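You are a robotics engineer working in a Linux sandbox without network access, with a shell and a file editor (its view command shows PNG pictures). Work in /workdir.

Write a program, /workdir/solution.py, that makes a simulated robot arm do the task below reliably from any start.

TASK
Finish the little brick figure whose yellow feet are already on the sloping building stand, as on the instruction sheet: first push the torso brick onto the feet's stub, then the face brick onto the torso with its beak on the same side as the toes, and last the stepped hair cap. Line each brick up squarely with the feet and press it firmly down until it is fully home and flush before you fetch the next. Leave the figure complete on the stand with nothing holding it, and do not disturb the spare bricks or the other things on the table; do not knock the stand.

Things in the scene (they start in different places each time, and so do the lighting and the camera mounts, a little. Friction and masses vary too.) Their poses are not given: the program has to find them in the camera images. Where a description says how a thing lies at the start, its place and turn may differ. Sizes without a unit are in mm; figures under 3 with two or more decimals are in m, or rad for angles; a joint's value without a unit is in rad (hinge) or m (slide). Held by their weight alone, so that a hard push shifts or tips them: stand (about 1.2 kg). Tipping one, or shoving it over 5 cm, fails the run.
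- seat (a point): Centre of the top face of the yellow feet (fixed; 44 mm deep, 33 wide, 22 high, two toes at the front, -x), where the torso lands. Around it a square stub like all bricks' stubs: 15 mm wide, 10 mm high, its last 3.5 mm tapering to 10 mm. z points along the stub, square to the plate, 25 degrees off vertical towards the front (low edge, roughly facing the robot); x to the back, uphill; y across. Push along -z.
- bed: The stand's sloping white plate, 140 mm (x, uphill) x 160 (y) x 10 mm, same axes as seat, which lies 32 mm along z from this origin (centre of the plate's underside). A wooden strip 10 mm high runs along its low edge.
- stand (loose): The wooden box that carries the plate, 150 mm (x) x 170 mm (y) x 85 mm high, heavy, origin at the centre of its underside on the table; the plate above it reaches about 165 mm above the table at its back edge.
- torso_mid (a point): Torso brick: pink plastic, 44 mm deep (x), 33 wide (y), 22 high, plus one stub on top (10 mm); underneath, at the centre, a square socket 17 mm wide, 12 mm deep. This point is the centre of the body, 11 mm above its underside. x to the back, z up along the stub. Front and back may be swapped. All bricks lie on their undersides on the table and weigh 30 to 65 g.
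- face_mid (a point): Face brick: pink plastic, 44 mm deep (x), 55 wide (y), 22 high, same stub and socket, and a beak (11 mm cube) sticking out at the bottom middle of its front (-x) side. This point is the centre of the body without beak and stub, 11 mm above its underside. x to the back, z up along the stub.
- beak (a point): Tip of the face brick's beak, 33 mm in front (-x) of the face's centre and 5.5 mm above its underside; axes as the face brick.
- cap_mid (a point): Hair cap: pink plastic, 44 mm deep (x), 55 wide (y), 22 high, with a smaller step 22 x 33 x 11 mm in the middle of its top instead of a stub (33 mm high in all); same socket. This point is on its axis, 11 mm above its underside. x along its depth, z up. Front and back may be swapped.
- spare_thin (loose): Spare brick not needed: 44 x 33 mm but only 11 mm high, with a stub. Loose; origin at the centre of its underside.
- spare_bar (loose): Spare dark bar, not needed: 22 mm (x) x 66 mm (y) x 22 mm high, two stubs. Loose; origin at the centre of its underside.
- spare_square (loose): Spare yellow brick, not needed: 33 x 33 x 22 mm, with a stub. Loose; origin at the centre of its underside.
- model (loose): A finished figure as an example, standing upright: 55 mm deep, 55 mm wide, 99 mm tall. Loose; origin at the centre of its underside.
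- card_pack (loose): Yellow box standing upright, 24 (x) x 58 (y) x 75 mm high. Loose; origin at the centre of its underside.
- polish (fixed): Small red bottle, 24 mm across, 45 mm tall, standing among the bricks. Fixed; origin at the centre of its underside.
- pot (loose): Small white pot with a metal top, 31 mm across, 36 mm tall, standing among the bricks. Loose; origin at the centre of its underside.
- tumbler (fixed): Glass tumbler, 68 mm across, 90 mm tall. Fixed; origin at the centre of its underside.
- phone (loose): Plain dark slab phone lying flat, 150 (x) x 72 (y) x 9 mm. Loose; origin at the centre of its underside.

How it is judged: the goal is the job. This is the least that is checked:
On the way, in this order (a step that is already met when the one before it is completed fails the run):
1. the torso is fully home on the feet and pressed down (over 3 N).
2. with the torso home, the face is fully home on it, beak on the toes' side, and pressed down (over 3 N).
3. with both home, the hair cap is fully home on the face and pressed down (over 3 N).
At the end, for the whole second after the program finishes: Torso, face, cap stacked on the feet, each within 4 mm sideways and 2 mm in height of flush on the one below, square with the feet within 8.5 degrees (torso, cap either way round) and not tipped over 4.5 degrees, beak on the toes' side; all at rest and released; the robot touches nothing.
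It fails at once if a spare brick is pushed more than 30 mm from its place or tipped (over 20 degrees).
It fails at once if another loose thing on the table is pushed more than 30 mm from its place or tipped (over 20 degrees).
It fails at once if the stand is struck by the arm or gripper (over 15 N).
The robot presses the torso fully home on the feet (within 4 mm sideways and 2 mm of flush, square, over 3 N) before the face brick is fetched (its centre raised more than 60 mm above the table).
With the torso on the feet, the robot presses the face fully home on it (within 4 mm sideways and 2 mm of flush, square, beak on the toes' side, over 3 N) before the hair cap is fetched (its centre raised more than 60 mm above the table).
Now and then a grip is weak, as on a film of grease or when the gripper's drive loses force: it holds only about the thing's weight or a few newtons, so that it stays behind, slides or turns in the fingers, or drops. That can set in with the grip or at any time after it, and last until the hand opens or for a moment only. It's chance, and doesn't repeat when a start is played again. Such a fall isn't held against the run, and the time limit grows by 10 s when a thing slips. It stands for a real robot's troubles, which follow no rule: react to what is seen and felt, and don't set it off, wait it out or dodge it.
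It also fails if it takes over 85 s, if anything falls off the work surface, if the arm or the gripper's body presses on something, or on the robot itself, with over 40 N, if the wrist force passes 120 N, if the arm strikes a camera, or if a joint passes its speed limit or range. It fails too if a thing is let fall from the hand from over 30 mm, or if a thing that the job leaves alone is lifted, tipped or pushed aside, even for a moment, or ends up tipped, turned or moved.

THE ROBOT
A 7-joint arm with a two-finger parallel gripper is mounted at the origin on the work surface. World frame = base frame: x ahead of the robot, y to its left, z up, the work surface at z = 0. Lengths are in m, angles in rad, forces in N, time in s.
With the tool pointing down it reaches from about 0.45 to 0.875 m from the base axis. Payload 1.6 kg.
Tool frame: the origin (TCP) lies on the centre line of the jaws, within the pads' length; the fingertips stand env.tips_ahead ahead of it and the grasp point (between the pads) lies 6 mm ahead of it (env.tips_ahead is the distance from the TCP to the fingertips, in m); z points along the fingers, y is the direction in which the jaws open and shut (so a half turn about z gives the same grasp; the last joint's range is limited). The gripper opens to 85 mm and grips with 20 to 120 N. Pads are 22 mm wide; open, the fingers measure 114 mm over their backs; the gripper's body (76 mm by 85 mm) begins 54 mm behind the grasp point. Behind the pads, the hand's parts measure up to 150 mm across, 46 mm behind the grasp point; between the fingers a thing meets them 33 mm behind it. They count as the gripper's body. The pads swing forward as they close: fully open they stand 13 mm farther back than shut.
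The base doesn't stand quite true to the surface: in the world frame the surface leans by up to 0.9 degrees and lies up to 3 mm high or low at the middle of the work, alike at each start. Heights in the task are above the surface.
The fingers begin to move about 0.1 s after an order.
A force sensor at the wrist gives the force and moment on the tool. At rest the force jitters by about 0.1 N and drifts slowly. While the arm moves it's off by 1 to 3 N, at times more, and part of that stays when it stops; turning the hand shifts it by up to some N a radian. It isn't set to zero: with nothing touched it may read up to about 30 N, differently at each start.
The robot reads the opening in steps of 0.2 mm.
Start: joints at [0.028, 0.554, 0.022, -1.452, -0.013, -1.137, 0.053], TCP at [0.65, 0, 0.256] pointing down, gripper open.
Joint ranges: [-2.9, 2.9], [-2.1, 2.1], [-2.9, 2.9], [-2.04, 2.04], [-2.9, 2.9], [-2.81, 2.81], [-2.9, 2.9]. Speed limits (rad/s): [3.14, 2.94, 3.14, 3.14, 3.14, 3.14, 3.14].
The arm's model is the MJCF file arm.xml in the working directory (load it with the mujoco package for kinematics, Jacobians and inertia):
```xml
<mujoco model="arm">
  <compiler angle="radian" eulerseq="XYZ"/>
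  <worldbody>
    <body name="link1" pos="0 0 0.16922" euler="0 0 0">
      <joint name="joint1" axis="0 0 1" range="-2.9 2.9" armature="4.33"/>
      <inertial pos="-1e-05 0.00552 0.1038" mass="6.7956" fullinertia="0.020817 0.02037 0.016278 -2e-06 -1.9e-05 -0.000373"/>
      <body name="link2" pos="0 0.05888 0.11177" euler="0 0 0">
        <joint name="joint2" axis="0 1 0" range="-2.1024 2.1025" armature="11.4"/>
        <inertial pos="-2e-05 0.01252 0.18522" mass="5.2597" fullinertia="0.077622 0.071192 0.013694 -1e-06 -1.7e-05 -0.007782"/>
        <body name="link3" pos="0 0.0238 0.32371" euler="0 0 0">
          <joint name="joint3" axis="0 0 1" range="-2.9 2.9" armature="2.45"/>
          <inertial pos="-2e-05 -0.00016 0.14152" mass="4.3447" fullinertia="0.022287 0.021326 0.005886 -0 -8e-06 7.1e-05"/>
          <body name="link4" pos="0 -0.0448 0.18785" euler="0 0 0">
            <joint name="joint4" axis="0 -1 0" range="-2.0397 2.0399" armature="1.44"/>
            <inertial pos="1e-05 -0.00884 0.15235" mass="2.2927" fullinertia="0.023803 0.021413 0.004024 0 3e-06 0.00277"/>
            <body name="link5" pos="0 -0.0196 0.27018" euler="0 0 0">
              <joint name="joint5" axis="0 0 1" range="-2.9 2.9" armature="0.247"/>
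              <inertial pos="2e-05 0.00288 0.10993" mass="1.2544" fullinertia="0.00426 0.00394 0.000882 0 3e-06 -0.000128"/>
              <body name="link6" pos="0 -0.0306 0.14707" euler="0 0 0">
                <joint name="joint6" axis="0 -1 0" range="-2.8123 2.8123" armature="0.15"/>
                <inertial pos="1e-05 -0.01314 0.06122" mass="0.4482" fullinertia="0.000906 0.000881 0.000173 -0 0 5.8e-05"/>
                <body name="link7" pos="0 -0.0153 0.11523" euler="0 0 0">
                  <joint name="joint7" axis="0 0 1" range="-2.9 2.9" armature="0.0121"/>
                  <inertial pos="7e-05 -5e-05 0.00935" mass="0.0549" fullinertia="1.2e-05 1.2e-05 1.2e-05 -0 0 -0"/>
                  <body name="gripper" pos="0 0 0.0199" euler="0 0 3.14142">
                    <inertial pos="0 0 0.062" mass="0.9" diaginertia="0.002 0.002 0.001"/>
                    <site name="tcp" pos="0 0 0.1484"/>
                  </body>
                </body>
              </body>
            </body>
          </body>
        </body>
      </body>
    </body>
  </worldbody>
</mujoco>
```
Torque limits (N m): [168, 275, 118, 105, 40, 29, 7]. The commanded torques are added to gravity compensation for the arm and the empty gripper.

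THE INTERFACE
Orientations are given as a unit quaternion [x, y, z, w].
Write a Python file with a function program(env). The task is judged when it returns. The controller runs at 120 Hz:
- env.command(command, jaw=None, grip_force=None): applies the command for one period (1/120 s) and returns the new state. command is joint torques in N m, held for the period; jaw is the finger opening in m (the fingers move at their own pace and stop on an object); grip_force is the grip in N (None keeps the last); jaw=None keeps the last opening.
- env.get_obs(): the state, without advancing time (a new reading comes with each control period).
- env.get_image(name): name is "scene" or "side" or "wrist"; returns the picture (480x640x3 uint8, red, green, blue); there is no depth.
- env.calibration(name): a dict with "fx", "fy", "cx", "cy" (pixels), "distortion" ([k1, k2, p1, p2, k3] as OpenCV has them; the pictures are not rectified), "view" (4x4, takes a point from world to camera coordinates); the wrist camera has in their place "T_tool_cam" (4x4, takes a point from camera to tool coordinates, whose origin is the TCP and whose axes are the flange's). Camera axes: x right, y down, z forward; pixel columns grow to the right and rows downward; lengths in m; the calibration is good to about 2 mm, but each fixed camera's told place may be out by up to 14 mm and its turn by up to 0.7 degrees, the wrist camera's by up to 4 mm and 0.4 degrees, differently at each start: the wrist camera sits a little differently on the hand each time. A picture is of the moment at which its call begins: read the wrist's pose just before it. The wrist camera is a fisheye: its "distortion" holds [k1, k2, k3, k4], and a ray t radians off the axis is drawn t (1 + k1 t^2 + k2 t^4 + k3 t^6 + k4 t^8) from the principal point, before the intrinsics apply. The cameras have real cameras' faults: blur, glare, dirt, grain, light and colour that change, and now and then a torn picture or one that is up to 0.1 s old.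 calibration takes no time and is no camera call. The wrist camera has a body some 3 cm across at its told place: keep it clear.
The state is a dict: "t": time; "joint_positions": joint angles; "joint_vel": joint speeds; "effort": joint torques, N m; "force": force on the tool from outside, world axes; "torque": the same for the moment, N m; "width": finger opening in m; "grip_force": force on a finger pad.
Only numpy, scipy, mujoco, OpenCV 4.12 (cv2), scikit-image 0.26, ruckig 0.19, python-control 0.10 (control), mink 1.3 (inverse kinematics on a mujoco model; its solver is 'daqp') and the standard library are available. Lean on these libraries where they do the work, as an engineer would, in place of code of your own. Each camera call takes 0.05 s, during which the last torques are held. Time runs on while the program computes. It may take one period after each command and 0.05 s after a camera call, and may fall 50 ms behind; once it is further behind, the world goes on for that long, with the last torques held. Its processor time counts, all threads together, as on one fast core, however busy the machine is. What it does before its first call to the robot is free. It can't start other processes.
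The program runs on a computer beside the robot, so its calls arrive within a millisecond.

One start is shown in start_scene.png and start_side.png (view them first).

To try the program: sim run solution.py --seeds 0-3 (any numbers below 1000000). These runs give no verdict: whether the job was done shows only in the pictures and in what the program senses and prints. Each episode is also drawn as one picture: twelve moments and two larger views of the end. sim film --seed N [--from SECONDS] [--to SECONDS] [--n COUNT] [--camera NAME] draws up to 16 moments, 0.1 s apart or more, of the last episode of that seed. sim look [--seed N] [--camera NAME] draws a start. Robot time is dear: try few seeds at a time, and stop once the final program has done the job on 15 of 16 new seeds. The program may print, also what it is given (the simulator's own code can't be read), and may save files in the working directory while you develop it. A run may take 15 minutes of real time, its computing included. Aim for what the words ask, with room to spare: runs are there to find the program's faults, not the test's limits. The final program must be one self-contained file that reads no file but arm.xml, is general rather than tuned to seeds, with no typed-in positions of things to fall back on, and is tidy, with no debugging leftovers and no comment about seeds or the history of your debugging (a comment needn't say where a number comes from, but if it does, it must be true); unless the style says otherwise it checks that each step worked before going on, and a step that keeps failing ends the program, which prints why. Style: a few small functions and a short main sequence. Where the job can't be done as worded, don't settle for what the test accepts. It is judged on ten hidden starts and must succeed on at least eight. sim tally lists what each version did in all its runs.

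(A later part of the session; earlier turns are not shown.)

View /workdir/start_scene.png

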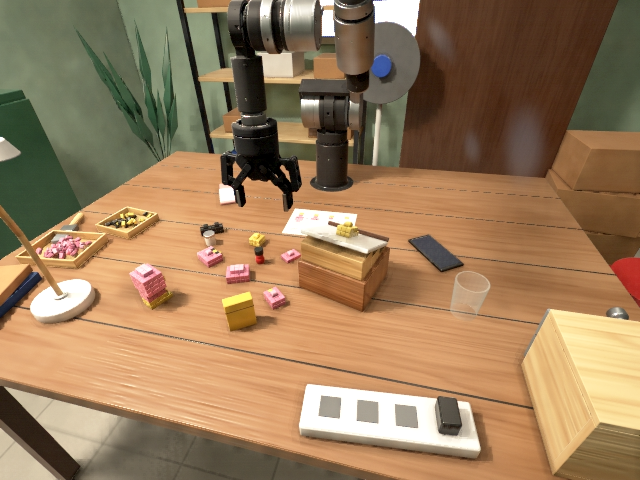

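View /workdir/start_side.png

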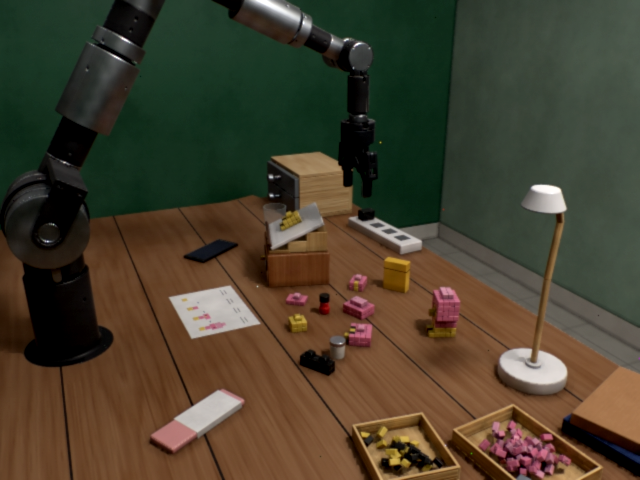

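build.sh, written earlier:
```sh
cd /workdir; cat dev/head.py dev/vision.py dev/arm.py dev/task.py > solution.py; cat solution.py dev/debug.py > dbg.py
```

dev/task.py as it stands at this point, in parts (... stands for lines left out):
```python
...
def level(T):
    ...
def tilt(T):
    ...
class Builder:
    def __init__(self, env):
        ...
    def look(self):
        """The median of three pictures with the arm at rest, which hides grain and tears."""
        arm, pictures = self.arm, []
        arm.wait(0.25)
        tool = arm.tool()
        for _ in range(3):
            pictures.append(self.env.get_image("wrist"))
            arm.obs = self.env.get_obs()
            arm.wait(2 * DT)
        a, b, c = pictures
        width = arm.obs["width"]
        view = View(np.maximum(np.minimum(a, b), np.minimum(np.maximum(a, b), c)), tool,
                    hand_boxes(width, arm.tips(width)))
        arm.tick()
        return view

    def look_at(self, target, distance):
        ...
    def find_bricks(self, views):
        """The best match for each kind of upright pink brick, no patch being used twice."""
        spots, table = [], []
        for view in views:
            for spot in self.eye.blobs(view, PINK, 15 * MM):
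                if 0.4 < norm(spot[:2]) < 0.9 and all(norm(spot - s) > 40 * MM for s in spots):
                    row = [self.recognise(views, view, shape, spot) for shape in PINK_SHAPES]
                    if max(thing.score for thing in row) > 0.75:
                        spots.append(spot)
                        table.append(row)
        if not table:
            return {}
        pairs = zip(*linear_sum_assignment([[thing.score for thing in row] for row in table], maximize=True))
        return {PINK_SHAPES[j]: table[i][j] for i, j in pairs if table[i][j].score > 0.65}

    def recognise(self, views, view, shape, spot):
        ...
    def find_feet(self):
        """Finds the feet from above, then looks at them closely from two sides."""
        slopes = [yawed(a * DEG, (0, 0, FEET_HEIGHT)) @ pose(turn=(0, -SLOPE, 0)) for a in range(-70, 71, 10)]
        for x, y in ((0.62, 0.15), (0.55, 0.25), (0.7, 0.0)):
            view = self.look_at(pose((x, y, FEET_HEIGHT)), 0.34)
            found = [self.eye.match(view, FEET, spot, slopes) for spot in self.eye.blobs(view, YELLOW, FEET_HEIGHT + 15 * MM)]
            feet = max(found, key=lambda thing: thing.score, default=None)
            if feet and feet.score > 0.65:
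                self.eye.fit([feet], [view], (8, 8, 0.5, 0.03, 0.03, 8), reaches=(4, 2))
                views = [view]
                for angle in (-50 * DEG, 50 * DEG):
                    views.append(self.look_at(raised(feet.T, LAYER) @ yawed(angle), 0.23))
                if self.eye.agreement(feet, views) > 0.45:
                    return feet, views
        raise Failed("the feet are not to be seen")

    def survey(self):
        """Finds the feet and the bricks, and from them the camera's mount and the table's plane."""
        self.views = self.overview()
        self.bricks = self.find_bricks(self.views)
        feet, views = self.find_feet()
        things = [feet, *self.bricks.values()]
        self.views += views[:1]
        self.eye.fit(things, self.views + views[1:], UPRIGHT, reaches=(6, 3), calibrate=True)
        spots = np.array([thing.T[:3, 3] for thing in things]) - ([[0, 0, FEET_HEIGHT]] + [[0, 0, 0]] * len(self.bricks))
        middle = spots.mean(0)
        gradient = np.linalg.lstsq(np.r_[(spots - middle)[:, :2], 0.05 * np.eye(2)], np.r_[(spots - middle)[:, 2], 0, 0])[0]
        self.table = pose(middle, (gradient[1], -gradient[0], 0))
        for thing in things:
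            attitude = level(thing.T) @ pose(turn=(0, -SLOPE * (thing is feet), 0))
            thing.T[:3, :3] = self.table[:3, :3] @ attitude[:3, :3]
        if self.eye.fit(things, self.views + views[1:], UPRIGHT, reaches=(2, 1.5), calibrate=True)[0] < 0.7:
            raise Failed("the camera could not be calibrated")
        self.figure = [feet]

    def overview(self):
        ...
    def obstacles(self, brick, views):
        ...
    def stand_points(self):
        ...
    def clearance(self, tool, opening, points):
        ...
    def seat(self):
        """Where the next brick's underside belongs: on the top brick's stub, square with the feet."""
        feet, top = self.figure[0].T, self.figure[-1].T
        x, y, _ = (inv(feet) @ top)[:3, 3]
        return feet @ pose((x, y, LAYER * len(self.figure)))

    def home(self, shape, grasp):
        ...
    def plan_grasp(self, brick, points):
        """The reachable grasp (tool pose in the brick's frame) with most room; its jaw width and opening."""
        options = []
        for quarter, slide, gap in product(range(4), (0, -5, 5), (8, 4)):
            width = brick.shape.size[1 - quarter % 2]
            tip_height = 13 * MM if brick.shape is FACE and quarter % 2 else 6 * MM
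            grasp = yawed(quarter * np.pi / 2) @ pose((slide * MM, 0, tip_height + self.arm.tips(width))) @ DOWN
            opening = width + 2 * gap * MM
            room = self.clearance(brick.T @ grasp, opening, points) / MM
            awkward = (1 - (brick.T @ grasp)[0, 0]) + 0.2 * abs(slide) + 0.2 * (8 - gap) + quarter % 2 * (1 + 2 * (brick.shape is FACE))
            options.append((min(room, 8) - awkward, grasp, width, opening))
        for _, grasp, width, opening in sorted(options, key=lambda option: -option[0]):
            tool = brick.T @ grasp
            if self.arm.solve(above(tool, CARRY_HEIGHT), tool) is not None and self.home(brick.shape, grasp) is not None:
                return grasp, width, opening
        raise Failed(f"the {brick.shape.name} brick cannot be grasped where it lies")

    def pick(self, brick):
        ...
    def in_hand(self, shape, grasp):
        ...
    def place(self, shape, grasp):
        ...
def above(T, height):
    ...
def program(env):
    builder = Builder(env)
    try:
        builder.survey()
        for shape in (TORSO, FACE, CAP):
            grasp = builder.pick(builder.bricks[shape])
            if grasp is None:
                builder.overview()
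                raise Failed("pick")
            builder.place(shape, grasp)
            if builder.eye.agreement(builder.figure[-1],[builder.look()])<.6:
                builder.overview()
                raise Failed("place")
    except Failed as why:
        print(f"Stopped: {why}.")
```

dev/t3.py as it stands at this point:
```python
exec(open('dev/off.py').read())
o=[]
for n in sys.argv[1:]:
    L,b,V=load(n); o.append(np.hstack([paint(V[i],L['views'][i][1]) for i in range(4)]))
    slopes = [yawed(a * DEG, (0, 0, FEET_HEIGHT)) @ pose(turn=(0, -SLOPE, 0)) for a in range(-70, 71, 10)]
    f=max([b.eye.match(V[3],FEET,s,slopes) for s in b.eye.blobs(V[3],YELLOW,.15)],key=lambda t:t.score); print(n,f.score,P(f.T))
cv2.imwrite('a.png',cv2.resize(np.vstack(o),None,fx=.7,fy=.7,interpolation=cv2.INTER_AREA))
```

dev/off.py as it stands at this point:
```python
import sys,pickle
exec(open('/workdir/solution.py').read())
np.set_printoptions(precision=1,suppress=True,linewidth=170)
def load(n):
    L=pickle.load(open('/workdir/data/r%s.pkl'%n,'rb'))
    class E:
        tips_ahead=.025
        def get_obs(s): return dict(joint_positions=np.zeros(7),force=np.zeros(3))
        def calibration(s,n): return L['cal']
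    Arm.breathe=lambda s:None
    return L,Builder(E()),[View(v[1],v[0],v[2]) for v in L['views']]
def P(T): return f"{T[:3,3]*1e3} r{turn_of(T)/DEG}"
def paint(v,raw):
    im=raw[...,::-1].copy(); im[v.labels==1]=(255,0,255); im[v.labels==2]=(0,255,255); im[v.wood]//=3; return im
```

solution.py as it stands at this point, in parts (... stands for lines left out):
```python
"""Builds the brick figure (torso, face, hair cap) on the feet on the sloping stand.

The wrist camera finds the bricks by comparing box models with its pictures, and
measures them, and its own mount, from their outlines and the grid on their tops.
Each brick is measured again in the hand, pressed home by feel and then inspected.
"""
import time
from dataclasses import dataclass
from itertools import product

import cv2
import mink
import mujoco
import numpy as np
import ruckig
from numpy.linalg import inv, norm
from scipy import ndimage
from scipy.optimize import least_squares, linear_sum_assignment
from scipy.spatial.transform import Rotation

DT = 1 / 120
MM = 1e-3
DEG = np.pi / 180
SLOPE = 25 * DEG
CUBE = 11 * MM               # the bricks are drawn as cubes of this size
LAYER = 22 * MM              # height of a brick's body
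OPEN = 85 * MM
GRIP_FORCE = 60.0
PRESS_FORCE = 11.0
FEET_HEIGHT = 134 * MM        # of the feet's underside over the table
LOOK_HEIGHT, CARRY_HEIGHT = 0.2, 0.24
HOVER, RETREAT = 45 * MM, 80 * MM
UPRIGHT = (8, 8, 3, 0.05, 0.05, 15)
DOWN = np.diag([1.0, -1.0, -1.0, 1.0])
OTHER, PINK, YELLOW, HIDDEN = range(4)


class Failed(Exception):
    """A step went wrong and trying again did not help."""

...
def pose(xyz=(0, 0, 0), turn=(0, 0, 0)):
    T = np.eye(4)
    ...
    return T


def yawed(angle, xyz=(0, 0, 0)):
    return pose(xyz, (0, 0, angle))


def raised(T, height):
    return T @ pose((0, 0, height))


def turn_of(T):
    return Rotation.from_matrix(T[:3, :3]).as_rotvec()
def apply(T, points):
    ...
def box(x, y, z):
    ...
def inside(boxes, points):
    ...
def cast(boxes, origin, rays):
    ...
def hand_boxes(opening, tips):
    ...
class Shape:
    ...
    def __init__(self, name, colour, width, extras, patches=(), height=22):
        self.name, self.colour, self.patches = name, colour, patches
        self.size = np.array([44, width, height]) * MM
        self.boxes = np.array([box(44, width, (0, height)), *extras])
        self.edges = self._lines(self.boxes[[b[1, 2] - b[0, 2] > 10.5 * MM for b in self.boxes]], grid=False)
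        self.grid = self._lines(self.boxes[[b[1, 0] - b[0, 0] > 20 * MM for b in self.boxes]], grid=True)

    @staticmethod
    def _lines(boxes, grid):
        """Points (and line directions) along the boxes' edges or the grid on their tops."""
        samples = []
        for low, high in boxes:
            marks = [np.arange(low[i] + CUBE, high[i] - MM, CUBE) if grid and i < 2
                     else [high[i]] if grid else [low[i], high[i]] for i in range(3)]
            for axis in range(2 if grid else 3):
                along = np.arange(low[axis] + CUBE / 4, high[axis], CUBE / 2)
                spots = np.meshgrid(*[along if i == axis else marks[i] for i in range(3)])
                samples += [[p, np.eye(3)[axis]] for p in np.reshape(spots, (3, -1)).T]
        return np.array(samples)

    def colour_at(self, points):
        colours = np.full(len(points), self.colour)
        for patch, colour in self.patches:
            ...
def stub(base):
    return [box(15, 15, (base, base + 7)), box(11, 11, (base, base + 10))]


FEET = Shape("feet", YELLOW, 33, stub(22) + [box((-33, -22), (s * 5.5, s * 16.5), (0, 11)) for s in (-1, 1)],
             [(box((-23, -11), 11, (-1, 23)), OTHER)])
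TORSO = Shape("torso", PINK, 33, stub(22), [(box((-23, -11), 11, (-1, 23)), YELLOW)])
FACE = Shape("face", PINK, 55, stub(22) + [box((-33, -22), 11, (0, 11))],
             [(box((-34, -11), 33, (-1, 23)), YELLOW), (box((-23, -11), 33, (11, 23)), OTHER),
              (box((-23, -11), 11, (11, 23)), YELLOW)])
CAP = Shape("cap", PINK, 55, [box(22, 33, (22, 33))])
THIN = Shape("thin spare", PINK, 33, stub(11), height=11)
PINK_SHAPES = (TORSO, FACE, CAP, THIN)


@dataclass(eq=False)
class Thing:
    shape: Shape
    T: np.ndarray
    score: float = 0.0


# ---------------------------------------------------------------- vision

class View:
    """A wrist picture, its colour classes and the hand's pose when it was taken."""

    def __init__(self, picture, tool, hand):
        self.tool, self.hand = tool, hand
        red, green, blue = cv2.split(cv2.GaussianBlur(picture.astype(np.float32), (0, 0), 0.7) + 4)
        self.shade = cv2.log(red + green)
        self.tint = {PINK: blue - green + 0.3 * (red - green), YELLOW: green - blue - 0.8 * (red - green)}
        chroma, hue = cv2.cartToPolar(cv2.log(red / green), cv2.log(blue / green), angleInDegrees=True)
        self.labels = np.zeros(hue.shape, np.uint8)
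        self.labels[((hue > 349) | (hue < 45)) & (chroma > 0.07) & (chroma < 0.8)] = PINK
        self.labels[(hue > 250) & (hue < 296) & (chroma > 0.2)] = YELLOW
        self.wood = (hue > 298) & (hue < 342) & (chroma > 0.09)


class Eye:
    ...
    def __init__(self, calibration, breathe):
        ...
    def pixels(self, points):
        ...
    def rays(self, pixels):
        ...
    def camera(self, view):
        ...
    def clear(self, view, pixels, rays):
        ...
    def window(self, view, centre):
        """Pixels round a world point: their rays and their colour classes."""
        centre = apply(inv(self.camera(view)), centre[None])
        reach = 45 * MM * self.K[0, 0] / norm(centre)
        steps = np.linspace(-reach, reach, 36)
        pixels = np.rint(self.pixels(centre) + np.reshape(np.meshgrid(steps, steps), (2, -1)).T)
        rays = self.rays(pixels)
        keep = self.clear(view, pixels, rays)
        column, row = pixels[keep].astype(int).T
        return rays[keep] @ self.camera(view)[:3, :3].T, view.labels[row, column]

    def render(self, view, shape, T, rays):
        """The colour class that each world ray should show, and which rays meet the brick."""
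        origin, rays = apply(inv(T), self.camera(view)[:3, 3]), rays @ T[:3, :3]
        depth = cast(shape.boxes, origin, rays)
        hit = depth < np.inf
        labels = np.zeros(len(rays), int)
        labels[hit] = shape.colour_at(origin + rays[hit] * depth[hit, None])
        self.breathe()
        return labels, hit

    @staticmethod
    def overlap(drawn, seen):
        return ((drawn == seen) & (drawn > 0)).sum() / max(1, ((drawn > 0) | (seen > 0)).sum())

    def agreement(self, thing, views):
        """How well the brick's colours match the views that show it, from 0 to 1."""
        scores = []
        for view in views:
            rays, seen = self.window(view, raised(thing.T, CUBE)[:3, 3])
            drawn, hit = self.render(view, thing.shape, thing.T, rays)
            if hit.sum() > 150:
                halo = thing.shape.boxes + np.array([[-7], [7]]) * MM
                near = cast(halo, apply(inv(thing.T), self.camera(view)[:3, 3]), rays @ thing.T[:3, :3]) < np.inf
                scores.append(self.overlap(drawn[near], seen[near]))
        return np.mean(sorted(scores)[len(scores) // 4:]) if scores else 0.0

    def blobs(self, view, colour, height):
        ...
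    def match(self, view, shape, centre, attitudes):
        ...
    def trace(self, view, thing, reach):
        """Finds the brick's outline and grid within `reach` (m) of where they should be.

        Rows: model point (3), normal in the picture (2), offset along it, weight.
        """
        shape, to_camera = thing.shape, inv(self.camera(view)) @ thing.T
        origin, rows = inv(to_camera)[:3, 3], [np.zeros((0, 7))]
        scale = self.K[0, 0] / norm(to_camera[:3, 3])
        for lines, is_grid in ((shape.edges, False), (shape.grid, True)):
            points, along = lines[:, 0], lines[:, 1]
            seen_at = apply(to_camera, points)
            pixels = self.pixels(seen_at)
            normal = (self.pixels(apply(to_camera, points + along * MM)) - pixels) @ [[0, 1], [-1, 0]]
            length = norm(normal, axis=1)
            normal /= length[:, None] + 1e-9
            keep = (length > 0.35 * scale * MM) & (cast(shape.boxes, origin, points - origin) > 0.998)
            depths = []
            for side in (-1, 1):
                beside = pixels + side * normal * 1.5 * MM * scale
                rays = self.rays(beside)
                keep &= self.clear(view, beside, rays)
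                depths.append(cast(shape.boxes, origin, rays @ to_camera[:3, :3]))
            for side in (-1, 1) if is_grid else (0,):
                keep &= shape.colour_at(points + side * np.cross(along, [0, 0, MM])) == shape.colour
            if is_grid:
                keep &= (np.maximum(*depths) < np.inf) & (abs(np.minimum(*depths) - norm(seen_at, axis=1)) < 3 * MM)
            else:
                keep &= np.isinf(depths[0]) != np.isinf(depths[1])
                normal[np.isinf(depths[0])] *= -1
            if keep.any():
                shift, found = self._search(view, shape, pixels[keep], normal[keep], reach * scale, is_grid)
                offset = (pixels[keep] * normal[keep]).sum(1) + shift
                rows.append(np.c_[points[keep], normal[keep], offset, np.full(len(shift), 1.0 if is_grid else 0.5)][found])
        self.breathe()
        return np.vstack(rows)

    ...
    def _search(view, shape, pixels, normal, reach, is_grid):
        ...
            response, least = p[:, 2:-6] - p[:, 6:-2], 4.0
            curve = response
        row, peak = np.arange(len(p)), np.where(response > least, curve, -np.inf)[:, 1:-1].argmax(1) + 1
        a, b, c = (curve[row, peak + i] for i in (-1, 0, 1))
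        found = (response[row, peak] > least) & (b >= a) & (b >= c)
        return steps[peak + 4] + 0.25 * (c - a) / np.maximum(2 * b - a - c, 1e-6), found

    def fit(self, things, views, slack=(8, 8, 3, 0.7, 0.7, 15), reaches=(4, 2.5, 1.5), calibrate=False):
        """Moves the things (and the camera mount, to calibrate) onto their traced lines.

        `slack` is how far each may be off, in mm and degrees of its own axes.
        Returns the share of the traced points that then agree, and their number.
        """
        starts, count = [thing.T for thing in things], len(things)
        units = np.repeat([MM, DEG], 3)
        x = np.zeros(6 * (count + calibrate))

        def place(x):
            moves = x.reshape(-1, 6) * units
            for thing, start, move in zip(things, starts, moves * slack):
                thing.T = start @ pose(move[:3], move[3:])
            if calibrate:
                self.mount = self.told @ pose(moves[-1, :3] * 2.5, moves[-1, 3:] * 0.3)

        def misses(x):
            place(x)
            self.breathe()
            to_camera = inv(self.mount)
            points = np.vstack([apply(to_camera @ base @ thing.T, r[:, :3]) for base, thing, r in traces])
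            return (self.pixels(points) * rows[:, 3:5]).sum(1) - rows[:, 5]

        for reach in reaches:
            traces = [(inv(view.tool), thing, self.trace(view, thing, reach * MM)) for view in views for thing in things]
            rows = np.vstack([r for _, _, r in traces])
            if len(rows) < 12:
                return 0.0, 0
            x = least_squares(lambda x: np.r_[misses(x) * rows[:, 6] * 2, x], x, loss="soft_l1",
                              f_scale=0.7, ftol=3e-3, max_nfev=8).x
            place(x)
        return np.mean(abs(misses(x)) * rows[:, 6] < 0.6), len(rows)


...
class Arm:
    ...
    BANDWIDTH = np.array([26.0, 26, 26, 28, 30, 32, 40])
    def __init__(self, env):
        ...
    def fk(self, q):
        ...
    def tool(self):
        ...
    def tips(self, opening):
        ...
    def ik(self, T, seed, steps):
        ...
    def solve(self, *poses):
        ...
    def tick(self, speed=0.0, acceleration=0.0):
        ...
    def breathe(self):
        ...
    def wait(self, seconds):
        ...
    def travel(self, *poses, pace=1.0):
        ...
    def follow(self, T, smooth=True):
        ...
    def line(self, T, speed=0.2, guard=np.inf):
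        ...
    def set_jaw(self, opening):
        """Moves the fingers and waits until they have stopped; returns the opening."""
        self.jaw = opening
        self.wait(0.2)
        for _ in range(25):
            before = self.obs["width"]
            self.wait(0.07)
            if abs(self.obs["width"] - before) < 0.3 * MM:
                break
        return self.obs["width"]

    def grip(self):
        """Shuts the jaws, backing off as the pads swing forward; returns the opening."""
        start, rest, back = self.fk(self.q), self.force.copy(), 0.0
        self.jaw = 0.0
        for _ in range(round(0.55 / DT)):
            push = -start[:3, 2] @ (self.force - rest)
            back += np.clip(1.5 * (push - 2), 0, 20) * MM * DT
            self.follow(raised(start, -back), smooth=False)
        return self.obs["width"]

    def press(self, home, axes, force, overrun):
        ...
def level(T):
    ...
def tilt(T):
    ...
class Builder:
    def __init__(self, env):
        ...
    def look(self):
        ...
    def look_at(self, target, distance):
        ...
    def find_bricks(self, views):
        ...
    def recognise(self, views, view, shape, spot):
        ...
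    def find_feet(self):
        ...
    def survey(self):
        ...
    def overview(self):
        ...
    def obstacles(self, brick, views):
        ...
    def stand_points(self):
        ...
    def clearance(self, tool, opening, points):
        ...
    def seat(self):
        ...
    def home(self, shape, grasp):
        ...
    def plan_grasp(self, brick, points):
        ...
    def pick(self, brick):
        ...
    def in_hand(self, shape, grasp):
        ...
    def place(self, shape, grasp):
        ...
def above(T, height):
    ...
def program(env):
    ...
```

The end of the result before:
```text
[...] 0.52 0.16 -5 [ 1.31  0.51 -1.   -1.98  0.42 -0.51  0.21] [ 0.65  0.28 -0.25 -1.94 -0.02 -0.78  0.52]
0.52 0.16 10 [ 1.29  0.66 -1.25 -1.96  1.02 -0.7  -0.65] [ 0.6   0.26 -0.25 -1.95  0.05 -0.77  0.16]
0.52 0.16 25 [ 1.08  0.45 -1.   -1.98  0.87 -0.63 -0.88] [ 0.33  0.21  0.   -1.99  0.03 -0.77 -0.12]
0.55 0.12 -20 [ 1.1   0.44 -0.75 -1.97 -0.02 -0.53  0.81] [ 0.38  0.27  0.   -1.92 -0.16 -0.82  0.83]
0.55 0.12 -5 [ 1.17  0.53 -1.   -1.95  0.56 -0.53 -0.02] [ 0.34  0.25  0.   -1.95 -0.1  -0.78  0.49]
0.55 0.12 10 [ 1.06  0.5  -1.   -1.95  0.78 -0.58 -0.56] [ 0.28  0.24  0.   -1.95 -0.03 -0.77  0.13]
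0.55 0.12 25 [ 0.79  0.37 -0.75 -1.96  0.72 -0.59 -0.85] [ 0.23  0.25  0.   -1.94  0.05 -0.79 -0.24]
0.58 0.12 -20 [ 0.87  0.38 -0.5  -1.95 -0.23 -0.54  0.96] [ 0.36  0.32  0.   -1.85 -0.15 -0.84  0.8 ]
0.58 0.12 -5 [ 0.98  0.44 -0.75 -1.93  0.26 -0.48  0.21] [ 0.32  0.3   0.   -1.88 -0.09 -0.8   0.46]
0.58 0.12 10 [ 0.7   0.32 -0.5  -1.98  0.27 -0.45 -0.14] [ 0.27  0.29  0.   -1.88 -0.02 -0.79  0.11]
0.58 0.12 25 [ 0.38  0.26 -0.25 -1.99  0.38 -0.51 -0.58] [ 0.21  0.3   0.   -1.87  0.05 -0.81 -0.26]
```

```bash
cd /workdir; cat > dev/task.py <<'E'
# ---------------------------------------------------------------- the scene

class Scene:
    """What the camera has found out: the table, the loose bricks and the figure so far."""

    def __init__(self, env, arm):
        self.env, self.arm = env, arm
        self.eye = Eye(env.calibration("wrist"), arm.breathe)
        self.table = np.eye(4)
        self.views, self.bricks, self.figure = [], {}, []

    def look(self):
        """The median of three pictures with the arm at rest, which hides grain and tears."""
        arm, pictures = self.arm, []
        arm.wait(0.25)
        tool = arm.tool()
        for _ in range(3):
            pictures.append(self.env.get_image("wrist"))
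            arm.obs = self.env.get_obs()
            arm.wait(2 * DT)
        a, b, c = pictures
        width = arm.obs["width"]
        view = View(np.maximum(np.minimum(a, b), np.minimum(np.maximum(a, b), c)), tool,
                    hand_boxes(width, arm.tips(width)))
        arm.tick()
        return view

    def look_at(self, point, distance, heading=0, lean=0):
        """Looks at a point, the hand turned by `heading` and leaning its camera out by `lean` degrees."""
        spot = apply(self.eye.mount, np.array([0, -0.05 * distance, distance]))
        self.arm.travel(yawed(heading * DEG, point) @ pitched(lean * DEG) @ DOWN @ pose(-spot))
        return self.look()

    def overview(self):
        """Views of the working area from three sides, taken as they are asked for."""
        for heading, lean, distance in ((60, 10, 0.44), (0, -10, 0.48), (-60, 10, 0.46)):
            yield self.look_at((0.54, -0.14, 0), distance, heading, lean)

    def find_feet(self):
        """Finds the feet from above, then looks at them closely from two sides."""
        slopes = [yawed(a * DEG) @ pitched(-SLOPE) for a in range(-70, 71, 10)]
        for x, y in ((0.58, 0.19), (0.68, 0.05), (0.52, -0.15)):
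            views = [self.look_at((x, y, FEET_HEIGHT), 0.36)]
            spots = self.eye.blobs(views[0], YELLOW, pose((0, 0, FEET_HEIGHT)))
            found = [self.eye.match(views[0], FEET, spot, slopes) for spot in spots]
            for feet in sorted(found, key=lambda thing: -thing.score)[:1]:
                if feet.score > 0.55:
                    views += [self.look_at(feet.centre, 0.24, heading, lean) for heading, lean in ((-45, 0), (65, -10))]
                    self.eye.fit([feet], views[:1], views[0].tool[:3, 2] * 0 @ np.zeros((3, 6)) + (8, 8, 0.5, 0.05, 0.05, 8), reaches=(4, 2))
                    share = self.eye.fit([feet], views, LYING, reaches=(6, 3, 2), calibrate=True)
                    if share > 0.6 and self.eye.agreement(feet, views) > 0.6:
                        return feet, views
        raise Failed("the feet are not to be seen")

    def find_bricks(self, views):
        """The best match for each kind of upright pink brick, no patch being used twice."""
        matches = []
        for view in views:
            for spot in self.eye.blobs(view, PINK, self.table):
                settled = any(m.score > 0.85 and norm((m.T - spot)[:2, 3]) < 30 * MM for m in matches)
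                if 0.38 < norm(spot[:2, 3]) < 0.9 and not settled:
                    guesses = [self.eye.match(view, shape, spot, shape.upright) for shape in PINK_SHAPES]
                    least = max(0.6, max(guess.score for guess in guesses) - 0.15)
                    for guess in (guess for guess in guesses if guess.score > least):
                        self.eye.fit([guess], views, (8, 8, 0.5, 0.05, 0.05, 15), reaches=(5, 2.5))
                        guess.score = self.eye.agreement(guess, views)
                        matches.append(guess)
        bricks = {}
        for m in sorted(matches, key=lambda m: -m.score):
            if m.score > 0.65 and all(norm(m.centre - other.centre) > 30 * MM for other in bricks.values()):
                bricks.setdefault(m.shape, m)
        return bricks

    def survey(self):
        """Finds the feet and the bricks, and from them the camera's mount and the table's plane."""
        feet, feet_views = self.find_feet()
        self.table = pose((0, 0, feet.T[2, 3] - FEET_HEIGHT))
        self.views = feet_views[:1] + list(self.overview())
        self.bricks = self.find_bricks(self.views[::-1])
        things, views = [feet, *self.bricks.values()], self.views + feet_views[1:]
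        self.eye.fit(things, views, LYING, reaches=(3,), calibrate=True)
        spots = np.array([thing.T[:3, 3] - [0, 0, FEET_HEIGHT * (thing is feet)] for thing in things])
        spread = spots - spots.mean(0)
        rise = np.linalg.lstsq(np.r_[spread[:, :2], 0.05 * np.eye(2)], np.r_[spread[:, 2], 0, 0])[0]
        self.table = pose(spots.mean(0), (rise[1], -rise[0], 0))
        for thing in things:
            thing.T[:3, :3] = (self.table @ level(thing.T) @ pitched(-SLOPE * (thing is feet)))[:3, :3]
            thing.support = self.table
        if self.eye.fit(things, views, LYING, reaches=(2, 1.5), calibrate=True) < 0.7:
            raise Failed("the camera could not be calibrated")
        self.figure = [feet]

    def seat(self):
        """Where the next brick's underside belongs: on the top brick's stub, square with the feet."""
        feet, top = self.figure[0].T, self.figure[-1].T
        x, y, _ = (inv(feet) @ top)[:3, 3]
        return feet @ pose((x, y, LAYER * len(self.figure)))

    def spot_loose(self, view, shape):
        """The brick as it lies in this view, any way up, on the table, the plate or the figure; or None."""
        for other in self.figure + [brick for brick in self.bricks.values() if brick.shape is not shape]:
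            if other is not self.figure[-1] or other.shape is FEET:
                self.eye.erase(view, other)
        best = Thing(shape, np.eye(4))
        for support, extent in ((self.table, 0.45), (self.figure[0].T, 80 * MM),
                                (self.seat(), 12 * MM), (raised(self.seat(), 10 * MM), 15 * MM)):
            for spot in self.eye.blobs(view, PINK, support):
                if abs((inv(support) @ spot)[:2, 3]).max() < extent and norm(spot[:2, 3]) > 0.3:
                    best = max(best, self.eye.match(view, shape, spot, shape.any_way_up), key=lambda thing: thing.score)
        return best if best.score > 0.7 else None

    def search(self, shape, near):
        """Looks for a brick that has gone astray: first round the point `near`, then everywhere."""
        self.arm.jaw = OPEN
        bearing = np.arctan2(near[1], near[0])
        near = max(norm(near[:2]), 0.52) * np.array([np.cos(bearing), np.sin(bearing), 0])
        stand = self.figure[0].centre
        nearby = (self.look_at(*where) for where in ((near, 0.46), (stand, 0.34, -60, 10), (stand, 0.34, 60, 10)))
        for view in chain(islice(nearby, 1), self.overview(), nearby):
            brick = self.spot_loose(view, shape)
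            if brick:
                self.eye.fit([brick], [view], (3, 3, 3, 5, 5, 5), reaches=(3, 2))
                brick.seen_in = [view]
                self.bricks[shape] = brick
                return brick
        raise Failed(f"the {shape.name} brick is nowhere to be seen")

    def measure(self, brick):
        """Refines a brick's pose from straight above. Returns what stands round it, or None if it is gone."""
        x, y, z = brick.centre
        overhead = yawed(np.arctan2(brick.T[1, 0], brick.T[0, 0]) if brick.T[0, 0] > 0.5 else 0, brick.centre) @ DOWN
        self.arm.travel(above(overhead, max(SAFE_HEIGHT, z + 0.13)), overhead @ pose((0, 0, -0.1)))
        view = self.look()
        slack = (4, 4, 4, 5, 5, 5) if brick.seen_in else (5, 5, 0.3, 0.05, 0.05, 8)
        self.eye.fit([brick], [view] + brick.seen_in, slack)
        if self.eye.agreement(brick, [view]) < 0.7:
            return None
        clutter = self.clutter(brick, self.views, view) if z < 0.1 else np.zeros((0, 3))
        return np.vstack([clutter, self.stand_points()])

    def clutter(self, brick, views, overhead):
        """Points of whatever stands on the table round a brick: space where no view shows bare table."""
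        steps, heights = np.arange(-120, 121, 4) * MM, np.array([10, 21, 34, 44, 58, 73, 95]) * MM
        grid = np.stack(np.meshgrid(steps, steps, heights), -1)
        points = apply(brick.support, grid.reshape(-1, 3) + apply(inv(brick.support), brick.centre) * [1, 1, 0])
        seen, bare = np.array([self.eye.shows_table(view, points) for view in views + [overhead]]).swapaxes(0, 1)
        solid = (bare.sum(0) < 0.3 * seen.sum(0)) & (seen.sum(0) > 1) & ~bare[-1]
        own = apply(brick.T, brick.shape.corners)[:, :2]
        solid &= Delaunay(np.vstack([own + d for d in product((-5 * MM, 5 * MM), repeat=2)])).find_simplex(points[:, :2]) < 0
        solid = ndimage.binary_opening(solid.reshape(grid.shape[:3]), np.ones((2, 2, 1)))
        solid[..., 3:] &= np.logical_and.accumulate(solid[..., 2:], axis=2)[..., 1:]
        solid = np.logical_or.accumulate(solid[..., ::-1], axis=2)[..., ::-1]
        return points[solid.ravel()]

    def stand_points(self):
        """Points of the stand's sides, of the strip on its plate and of the figure."""
        feet = self.figure[0].T
        x, y, z = np.meshgrid(np.linspace(-75, 75, 16), np.linspace(-85, 85, 18), np.linspace(0, 1, 14))
        rim = (abs(x) == 75) | (abs(y) == 85)
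        top = feet[2, 3] + x * MM * np.tan(SLOPE)
        sides = apply(level(feet), np.c_[x[rim] * MM, y[rim] * MM, (z * top)[rim] - feet[2, 3]])
        strip = apply(feet, np.array(list(product((-72, -64), range(-80, 81, 8), (10,)))) * MM)
        return np.vstack([sides, strip] + [apply(thing.T, thing.shape.edges[:, 0]) for thing in self.figure])

    def in_hand(self, shape, grasp):
        """The grasp as the camera sees it now, or None if the brick cannot be made out."""
        view = self.look()
        axes = abs(grasp[:3, :3])
        slack = np.r_[axes @ [4, 0.4, 3], axes @ [0.3, 4, 0.3]]
        held = Thing(shape, view.tool @ inv(grasp))
        self.eye.fit([held], [view], slack, reaches=(4, 2, 1))
        held.score = self.eye.agreement(held, [view])
        if held.score < 0.92:
            pivot = pose(apply(inv(grasp), np.array([0, 0, CUBE])))
            slips = product(np.arange(-9, 10, 3) * MM, np.arange(-3, 16, 3) * MM, np.arange(-60, 61, 10) * DEG)
            slipped = self.eye.best_of(view, shape, [view.tool @ pivot @ pose((x, 0, z), (0, turn, 0)) @ inv(grasp @ pivot)
                                                     for x, z, turn in slips])
            self.eye.fit([slipped], [view], slack, reaches=(3, 2, 1))
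            slipped.score = self.eye.agreement(slipped, [view]) - 0.02
            held = max(held, slipped, key=lambda thing: thing.score)
        return inv(held.T) @ view.tool if held.score > 0.7 else None

    def inspect(self, shape, seat):
        """The brick as it sits on the figure if it is home, square and the right way round, or None."""
        view = self.look()
        free, flush = Thing(shape, seat), Thing(shape, seat)
        self.eye.fit([free], [view], (3, 3, 3, 3, 3, 5))
        self.eye.fit([flush], [view], (3, 3, 0.05, 0.05, 0.05, 5))
        off = inv(seat) @ free.T
        home = off[2, 3] < 3 * MM and norm(off[:2, 3]) < 4 * MM and (abs(turn_of(off)) < np.array([4, 4, 6]) * DEG).all()
        return flush if home and self.eye.agreement(flush, [view]) > 0.6 else None


# ---------------------------------------------------------------- handling

def clearance(arm, tool, opening, points):
    """The least distance between the hand, with its camera, and the points."""
    boxes = np.array([*hand_boxes(opening, arm.tips(opening)), box(76, 85, (-200, -48)),
                      box((55, 92), (-8, 30), (-136, -100))])[:, :, None]
    points = apply(inv(tool), points)
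    points = points[(abs(points[:, :2]) < 100 * MM).all(1)]
    arm.breathe()
    return norm(np.maximum(np.maximum(boxes[:, 0] - points, points - boxes[:, 1]), 0), axis=2).min(initial=1.0)


def lowest_fingertip(arm, tool, width):
    """The least z of the fingertips' corners, in the frame that `tool` is given in."""
    return apply(tool, np.array(list(product((-11 * MM, 11 * MM), (-width / 2, width / 2), (arm.tips(width),)))))[:, 2].min()


def seat_for(scene, shape, grasp):
    """The seat (turned about, if the brick may be and that suits the wrist) and the joint angles there."""
    seats = [scene.seat()] + [scene.seat() @ yawed(np.pi)] * (shape is not FACE)
    for seat in sorted(seats, key=lambda seat: -(seat @ grasp)[0, 0]):
        q = scene.arm.solve(hover(seat, grasp), raised(seat, RETREAT) @ grasp, seat @ grasp)
        if q is not None:
            return seat, q
    return None, None


def hover(seat, grasp):
    """The tool over the seat, moved on so that the held brick hides the figure from the camera."""
    return raised(seat, 45 * MM) @ grasp @ pose((28 * MM, 0, 0))


def grasps(arm, brick):
    """Grasps as (awkwardness, tool pose in the brick's frame, width), pitched about the jaws' axis.

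    An upright brick is taken from above. A tipped one is taken as far from its top's side as may be.
    """
    lying = inv(brick.support) @ brick.T
    for quarter, pitch, slide in product(range(4), range(-150, 151, 15), (0, -5, 5)):
        width = brick.shape.size[1 - quarter % 2]
        grasp = yawed(quarter * np.pi / 2, (0, 0, CUBE)) @ pitched(pitch * DEG) @ DOWN @ pose((slide * MM, 0, -arm.tips(width)))
        tool = lying @ grasp
        if abs(tool[2, 1]) > 0.3 or tool[2, 2] > -0.68 or brick.is_upright and abs(pitch) > 30:
            continue
        floors = [tool, grasp] if brick.is_upright else [tool]
        depth = min(6 * MM, *((lowest_fingertip(arm, T, width) - 5 * MM) / -T[2, 2] for T in floors))
        beak_in_way = brick.shape is FACE and quarter % 2
        if beak_in_way:
            depth = min(depth, apply(inv(grasp), FACE.corners[-8:])[:, 2].min() - arm.tips(width) - 2 * MM)
        awkward = 1 - (brick.T @ grasp)[0, 0] + abs(slide) / 5 + abs(pitch) / 20 + quarter % 2 + 2 * beak_in_way
        yield awkward, raised(grasp, depth), width


def plan_grasp(scene, brick, obstacles):
    """The grasp with most room and least strain on the arm, its width and the opening to approach with."""
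    arm, options, best = scene.arm, [], (-np.inf, None)
    for awkward, grasp, width in grasps(arm, brick):
        merit, opening = max((min(clearance(arm, brick.T @ grasp, width + gap, obstacles) / MM, 8) - cost, width + gap)
                             for gap, cost in ((16 * MM, 0), (9 * MM, 0.8)))
        options.append((merit - awkward, grasp, width, opening))
    for merit, grasp, width, opening in sorted(options, key=lambda option: -option[0]):
        if merit > best[0]:
            postures = [arm.solve(*approach(brick.T @ grasp, brick.support))]
            if postures[0] is not None and brick.is_upright:
                postures.append(seat_for(scene, brick.shape, grasp)[1])
            if all(q is not None for q in postures):
                merit -= 2 * sum(abs(q[2]) for q in postures)
                best = max(best, (merit, (grasp, width, opening)), key=lambda option: option[0])
    if best[1] is None:
        raise Failed(f"the {brick.shape.name} brick cannot be grasped where it lies")
    return best[1]


def approach(tool, support):
    """Tool poses on the way down to a surface: at a safe height, close over it, and on it."""
    close = pose(support[:3, 2] * 45 * MM) @ tool
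    return above(close, max(SAFE_HEIGHT, close[2, 3] + 30 * MM)), close, tool


def holding(arm, width):
    return abs(arm.obs["width"] - width) < 3.5 * MM


def pick(scene, brick, obstacles):
    """Grips the brick and lifts it. Returns the grasp and its width, or None if it did not come along."""
    arm = scene.arm
    grasp, width, opening = plan_grasp(scene, brick, obstacles)
    high, close, tool = approach(brick.T @ grasp, brick.support)
    arm.jaw = opening
    arm.travel(high, close, tool)
    if arm.line(close, 0.35, guard=12) and arm.line(tool, 0.12, guard=6):
        arm.grip()
    if not holding(arm, width):
        arm.set_jaw(opening)
    if brick.support[2, 2] < 0.99:
        arm.line(close, 0.15)
    arm.line(high, 0.3)
    return (grasp, width) if holding(arm, width) else None


def release(arm, width, away):
    arm.set_jaw(min(OPEN, width + 16 * MM))
    arm.line(away, 0.25)
    arm.jaw = OPEN


def set_down(scene, shape, grasp, width, clearings):
    """Lays the held brick in one of the clearings, as near upright as the hand can lean; returns where."""
    arm, options = scene.arm, []
    pitch = np.arctan2(-grasp[2, 0], -grasp[2, 2])
    righted = pitched(np.clip(pitch, -50 * DEG, 50 * DEG)) @ DOWN
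    resting = righted @ inv(grasp)
    low = min(apply(resting, shape.corners)[:, 2].min(), lowest_fingertip(arm, righted, width) - 2 * MM)
    righted = pose(-apply(resting, np.array([0, 0, CUBE])) * [1, 1, 0] - [0, 0, low]) @ righted
    for (place, obstacles), heading in product(clearings, np.arange(0, 360, 30) * DEG):
        tool = scene.table @ yawed(heading, apply(inv(scene.table), place) * [1, 1, 0]) @ righted
        room = min(clearance(arm, tool, width + 16 * MM, obstacles) / MM, 15)
        options.append((room + 2 * (tool @ inv(grasp))[0, 0] + 2 * np.cos(heading), tool))
    for _, tool in sorted(options, key=lambda option: -option[0]):
        high, close, _ = approach(tool, scene.table)
        if arm.solve(high, close, tool) is not None:
            arm.travel(high, close, tool, pace=0.8)
            if arm.line(close, 0.3, guard=8):
                arm.line(pose((0, 0, 10 * MM)) @ tool, 0.06, guard=5)
                arm.press(tool, scene.table, 5.0, 10 * MM)
            release(arm, width, high)
            return tool[:3, 3]
    raise Failed(f"there is no room to set the {shape.name} brick down")


def push_home(scene, shape, seat, planned, width):
    """Presses the held brick onto the stub. Returns the grasp it is held in and whether it is home."""
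    arm, grasp = scene.arm, planned
    for nudge in ((0, 0), (-2.5, 0), (2.5, 0)):
        seen = scene.in_hand(shape, grasp) if holding(arm, width) else None
        if seen is None:
            break
        grasp, aim = seen, seat @ pose(np.r_[nudge, 0] * MM)
        if lowest_fingertip(arm, grasp, width) < 1.5 * MM or -grasp[2, 2] < np.cos(42 * DEG) or not arm.reaches(aim @ grasp):
            break
        if arm.line(raised(aim, 16 * MM) @ grasp, 0.12, guard=6):
            height, firm = arm.press(aim @ grasp, seat, PRESS_FORCE, 3.5 * MM)
            for _ in range(2):
                if not firm and holding(arm, width):  # it slid in the fingers: take a fresh grip
                    arm.set_jaw(width + 12 * MM)
                    grasp = planned
                    arm.line(seat @ grasp, 0.05, guard=6)
                    arm.grip()
                    if holding(arm, width):
                        height, firm = arm.press(seat @ grasp, seat, PRESS_FORCE, 3.5 * MM)
            if firm and height < 2.5 * MM and holding(arm, width):
                return grasp, True
        arm.line(raised(aim, 30 * MM) @ grasp, 0.1)
        arm.line(hover(seat, grasp), 0.12)
    return grasp, False


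def add_brick(scene, shape, clearings):
    """Puts one brick on the figure, going after it again if it slips, drops or will not seat."""
    arm, brick = scene.arm, scene.bricks.get(shape)
    last_seen = scene.table[:3, 3]
    for _ in range(6):
        brick = brick or scene.search(shape, last_seen)
        obstacles = scene.measure(brick)
        held = pick(scene, brick, obstacles) if obstacles is not None else None
        last_seen, upright, brick = brick.centre, brick.is_upright, None
        if held is None:
            continue
        grasp, width = held
        if last_seen[2] < 0.1:
            clearings.append((last_seen, obstacles))
        if upright:
            seat = seat_for(scene, shape, grasp)[0]
            arm.travel(hover(seat, grasp), raised(seat, RETREAT) @ grasp, seat @ grasp, pace=0.8)
            grasp, home = push_home(scene, shape, seat, grasp, width)
            last_seen = seat[:3, 3]
            if home:
                release(arm, width, raised(seat, RETREAT) @ grasp)
                placed = scene.inspect(shape, seat)
                if placed:
                    scene.figure.append(placed)
                    del scene.bricks[shape]
                    return
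            else:
                arm.line(pose((0, 0, 40 * MM)) @ arm.tool(), 0.15)
        if holding(arm, width) and arm.jaw == 0:
            last_seen = set_down(scene, shape, grasp, width, clearings)
    raise Failed(f"the {shape.name} brick could not be put on the figure")


def program(env):
    scene, clearings = Scene(env, Arm(env)), []
    try:
        scene.survey()
        for shape in (TORSO, FACE, CAP):
            add_brick(scene, shape, clearings)
        print("The figure is complete.")
    except Failed as why:
        print(f"Stopped: {why}.")
E
cat > dev/ed.py <<'E'
import re
def sub(f,a,b):
    f='/workdir/dev/'+f+'.py'; s=open(f).read(); assert a in s,a; open(f,'w').write(s.replace(a,b))
def method(f,name,new):
    f='/workdir/dev/'+f+'.py'; s=open(f).read(); m=re.search(r'    def %s\(.*?(?=\n    def |\n    @|\n\n\n)'%name,s,re.S); open(f,'w').write(s[:m.start()]+new+s[m.end():])
def func(f,name,new):
    f='/workdir/dev/'+f+'.py'; s=open(f).read(); m=re.search(r'\ndef %s\(.*?(?=\n\n\n|\n\Z)'%name,s,re.S); open(f,'w').write(s[:m.start()+1]+new.rstrip('\n')+s[m.end():])
E
python - <<'E'
exec(open('/workdir/dev/ed.py').read())
sub('task',"views[0].tool[:3, 2] * 0 @ np.zeros((3, 6)) + ","")
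sub('head','import product','import chain, islice, product')
sub('head','import dataclass\n','import dataclass, field\n')
sub('head',', linear_sum_assignment\n','\nfrom scipy.spatial import ConvexHull, Delaunay\n')
sub('head','''FEET_HEIGHT = 134 * MM        # of the feet's underside over the table
LOOK_HEIGHT, CARRY_HEIGHT = 0.2, 0.24
HOVER, RETREAT = 45 * MM, 80 * MM
UPRIGHT = (8, 8, 3, 0.05, 0.05, 15)
''','''FEET_HEIGHT = 134 * MM       # of the feet's underside over the table
SAFE_HEIGHT = 0.25           # of the TCP: a held brick then clears the stand and the figure
RETREAT = 80 * MM
LYING = (8, 8, 3, 0.05, 0.05, 15)   # how far off (mm, degrees) a brick on a known slope may be
''')
sub('head','''def raised(''','''def pitched(angle):
    return pose(turn=(0, angle, 0))


def level(T):
    """The pose at the same place and heading with its z axis upright."""
    return yawed(np.arctan2(T[1, 0], T[0, 0]), T[:3, 3])


def above(T, height):
    return pose((0, 0, height - T[2, 3])) @ T


def raised(''')
sub('head','''grid=True)

''','''grid=True)
        self.corners = np.array([corner for b in self.boxes for corner in product(*b.T)])
        headings = [yawed(a * DEG) for a in range(0, 360 if patches else 180, 15)]
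        self.upright = headings
        self.any_way_up = [yawed(a * DEG) @ rest for rest in self._rests() for a in range(0, 360, 20)]

    def _rests(self):
        """The poses in which the brick can lie on a plane, its centre over the origin."""
        centre, hull, rests = np.array([0, 0, CUBE]), ConvexHull(self.corners), []
        for plane in np.unique(hull.equations.round(6), axis=0):
            height = -plane @ np.r_[centre, 1]
            foot = np.r_[centre + height * plane[:3], 1]
            if (hull.equations @ foot).max() < 0.1 * MM:
                turn = Rotation.align_vectors([0, 0, -1], plane[:3])[0].as_rotvec()
                rests.append(pose((0, 0, height), turn) @ pose(-centre))
        return rests

''')
sub('head','''        headings = [yawed(a * DEG) for a in range(0, 360 if patches else 180, 15)]
        self.upright = headings
''','''        self.upright = [yawed(a * DEG) for a in range(0, 360 if patches else 180, 15)]
''')
sub('head','''    score: float = 0.0
''','''    score: float = 0.0
    support: np.ndarray = None                     # a pose on the surface it lies on
    seen_in: list = field(default_factory=list)    # views of it since it went astray

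    @property
    def centre(self):
        return raised(self.T, CUBE)[:3, 3]

    @property
    def is_upright(self):
        return self.T[:3, 2] @ self.support[:3, 2] > np.cos(25 * DEG)
''')
sub('vision','''        self.labels[((hue > 349) | (hue < 45)) & (chroma > 0.07) & (chroma < 0.8)] = PINK
        self.labels[(hue > 250) & (hue < 296) & (chroma > 0.2)] = YELLOW
        self.wood = (hue > 298) & (hue < 342) & (chroma > 0.09)
''','''        pink = ((hue > 350) | (hue < 75)) & (chroma > 0.07) & (chroma < 0.8)
        pale = (chroma < 0.12) & (green > np.median(green[:300:4, ::4]))
        glare = pale & (cv2.morphologyEx(pink.astype(np.uint8), cv2.MORPH_CLOSE, np.ones((15, 15))) > 0)
        self.labels[pink | glare] = PINK
        self.labels[(hue > 250) & (hue < 296) & (chroma > 0.18)] = YELLOW
        _, patches, stats, _ = cv2.connectedComponentsWithStats(pale.astype(np.uint8))
        paper = pale & (stats[:, cv2.CC_STAT_AREA] > 3500)[patches]
        paper = cv2.morphologyEx(paper.astype(np.uint8), cv2.MORPH_CLOSE, np.ones((9, 9))) > 0
        self.table = paper | (hue > 298) & (hue < 345) & (chroma > 0.08)
''')
sub('vision','''        column, row = pixels[keep].astype(int).T
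        return rays[keep] @ self.camera(view)[:3, :3].T, view.labels[row, column]
''','''        column, row = pixels[keep].astype(int).T
        known = view.labels[row, column] != HIDDEN
        return rays[keep][known] @ self.camera(view)[:3, :3].T, view.labels[row, column][known]

    def erase(self, view, thing):
        """Leaves a thing that is accounted for out of the view's colour classes."""
        for low, high in thing.shape.boxes + np.array([[-1], [1]]) * MM:
            corners = apply(inv(self.camera(view)) @ thing.T, np.array(list(product(*zip(low, high)))))
            cv2.fillConvexPoly(view.labels, cv2.convexHull(np.rint(self.pixels(corners)).astype(np.int32)), HIDDEN)

    def shows_table(self, view, points):
        """For world points: whether the view covers them, and whether it shows bare table there."""
        seen, bare = np.zeros((2, len(points)), bool)
        for part in np.array_split(np.arange(len(points)), 8):
            towards = apply(inv(self.camera(view)), points[part])
            pixels = self.pixels(towards)
            seen[part] = self.clear(view, pixels, towards)
            column, row = np.rint(pixels[seen[part]]).astype(int).T
            bare[part[seen[part]]] = view.table[row, column]
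            self.breathe()
        return seen, bare
''')
sub('vision',"raised(thing.T, CUBE)[:3, 3])","thing.centre)")
sub('vision',"if hit.sum() > 150:","if hit.sum() > 100:")
method('vision','blobs','''    def onto(self, view, rays, support):
        """Where world rays come down to brick height over a surface, in the surface's frame."""
        eye, rays = apply(inv(support), self.camera(view)[:3, 3]), rays @ support[:3, :3]
        return eye + rays * (15 * MM - eye[2]) / np.minimum(rays[:, 2:], -0.05)

    def blobs(self, view, colour, support):
        """Poses on a surface under the brick-sized patches of a colour."""
        mask = cv2.morphologyEx((view.labels == colour).astype(np.uint8), cv2.MORPH_OPEN, np.ones((3, 3)))
        _, _, stats, centres = cv2.connectedComponentsWithStats(mask)
        camera, found = self.camera(view), []
        for area, point in zip(stats[1:, cv2.CC_STAT_AREA], self.onto(view, self.rays(centres) @ camera[:3, :3].T, support)[1:]):
            spot = support @ pose(point * [1, 1, 0])
            if 500 < area * (norm((spot - camera)[:3, 3]) / self.K[0, 0] / MM) ** 2 < 5500:
                found.append(spot)
        return found
''')
method('vision','match','''    def match(self, view, shape, spot, attitudes):
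        """The brick that best explains the patch at a spot: of the given attitudes, slid over the surface."""
        rays, seen = self.window(view, raised(spot, 15 * MM)[:3, 3])
        ground = self.onto(view, rays, spot)
        seen = np.where(norm(ground[:, :2], axis=1) < 42 * MM, seen, OTHER)
        best = Thing(shape, spot)
        for attitude in attitudes:
            drawn = self.render(view, shape, spot @ attitude, rays)[0]
            if (drawn == shape.colour).any() and (seen == shape.colour).any():
                T = spot @ pose(ground[seen == shape.colour].mean(0) - ground[drawn == shape.colour].mean(0)) @ attitude
                score = self.overlap(self.render(view, shape, T, rays)[0], seen)
                if score > best.score:
                    best = Thing(shape, T, score, spot)
        return best

    def best_of(self, view, shape, poses):
        """The brick at whichever of some nearby poses best explains the view."""
        rays, seen = self.window(view, np.mean([raised(T, CUBE)[:3, 3] for T in poses], axis=0))
        return Thing(shape, max(poses, key=lambda T: self.overlap(self.render(view, shape, T, rays)[0], seen)))
''')
sub('vision','''        Returns the share of the traced points that then agree, and their number.''','''        Returns the share of the traced points that then agree.''')
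sub('vision','return 0.0, 0\n','return 0.0\n')
sub('vision','< 0.6), len(rows)','< 0.6)')
sub('vision','slack=(8, 8, 3, 0.7, 0.7, 15)','slack')
sub('vision',"sum(1) + shift\n","sum(1) + shift + (0 if is_grid else 0.3)  # outlines show slightly inside\n")
sub('arm','''    def tick(''','''    def reaches(self, T):
        """Whether a nearby tool pose can be reached without changing posture."""
        return norm(inv(T) @ self.fk(self.ik(T, self.q, 14)) - np.eye(4)) < 3e-3

    def tick(''')
sub('arm','''            self.follow(raised(start, -back), smooth=False)
        return self.obs["width"]''','''            self.follow(raised(start, -back), smooth=False)''')
sub('arm','swing forward; returns the opening.','swing forward.')
sub('arm','have stopped; returns the opening.','have stopped.')
sub('arm','''                break
        return self.obs["width"]
''','''                break
''')
E
sh dev/build.sh; cat > dev/t4.py <<'E'
exec(open('dev/off.py').read().replace('Builder(E())','Scene(E(),Arm(E()))'))
print([len(s.any_way_up)//18 for s in PINK_SHAPES])
for n in sys.argv[1:]:
    L,b,V=load(n); t=time.process_time()
    b.eye.mount=L.get('mount',b.eye.mount); b.table=pose((0,0,.002))
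    r=b.find_bricks(V[:4]); print(n,'%.1fs'%(time.process_time()-t),[f"{t.shape.name} {t.score:.2f} {t.T[:2,3]*1e3} {turn_of(t.T)[2]/DEG:.0f}" for t in r.values()])
E
sed -i 's/Builder(E())/Scene(E(),Arm(E()))/' dev/off.py; python dev/t4.py 29137 78437 73858 75045 12875 62318 95874 64762 54906
```

```text
[10, 12, 10, 10]
29137 0.8s ['thin spare 0.96 [ 445.1 -253.8] 165', 'cap 0.95 [ 558.3 -227.7] 167', 'torso 0.93 [462.1 -61.2] 0', 'face 0.91 [ 475.5 -136.6] -4']
78437 1.1s ['cap 0.95 [618.9  20.1] 156', 'thin spare 0.95 [ 598.5 -179.9] 13', 'face 0.87 [ 465.  -177.2] -2', 'torso 0.81 [ 394.4 -270.7] -48']
73858 1.2s ['cap 0.94 [ 467.6 -356.7] 13', 'thin spare 0.92 [ 445.1 -180.7] 27', 'torso 0.87 [643.5 -59.5] 38', 'face 0.84 [ 615.1 -366.3] -14']
75045 1.2s ['cap 0.92 [ 404.4 -220.3] 13', 'thin spare 0.91 [ 602.2 -142.5] 22', 'face 0.88 [579.9  33.3] -23', 'torso 0.84 [ 506.3 -371.6] -33']
12875 1.3s ['cap 0.91 [ 538.5 -111.1] 26', 'face 0.90 [ 448.3 -256.9] -36', 'thin spare 0.85 [471.6  -2.8] 30', 'torso 0.83 [609.2  55.8] 49']
62318 1.3s ['cap 0.93 [ 619.5 -190. ] 25', 'thin spare 0.92 [468.7   8.2] 58', 'torso 0.89 [ 496.  -134.2] 32', 'face 0.83 [ 592.1 -327.6] -29']
95874 1.2s ['thin spare 0.95 [ 576.4 -305.5] 15', 'cap 0.94 [ 557.6 -226.3] 16', 'torso 0.88 [ 520.  -117.4] -61', 'face 0.79 [ 425.8 -302.6] -9']
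64762 1.2s ['cap 0.96 [442.3  87.1] 39', 'thin spare 0.91 [ 587.  -309.3] 134', 'torso 0.88 [548.3 -84.6] -33', 'face 0.86 [670.  -43.6] -24']
54906 1.1s ['cap 0.93 [418.3 -93. ] 44', 'face 0.93 [ 452.1 -338.8] 29', 'thin spare 0.91 [636.3 -22.1] 8', 'torso 0.90 [561.7  15.2] -16']
```

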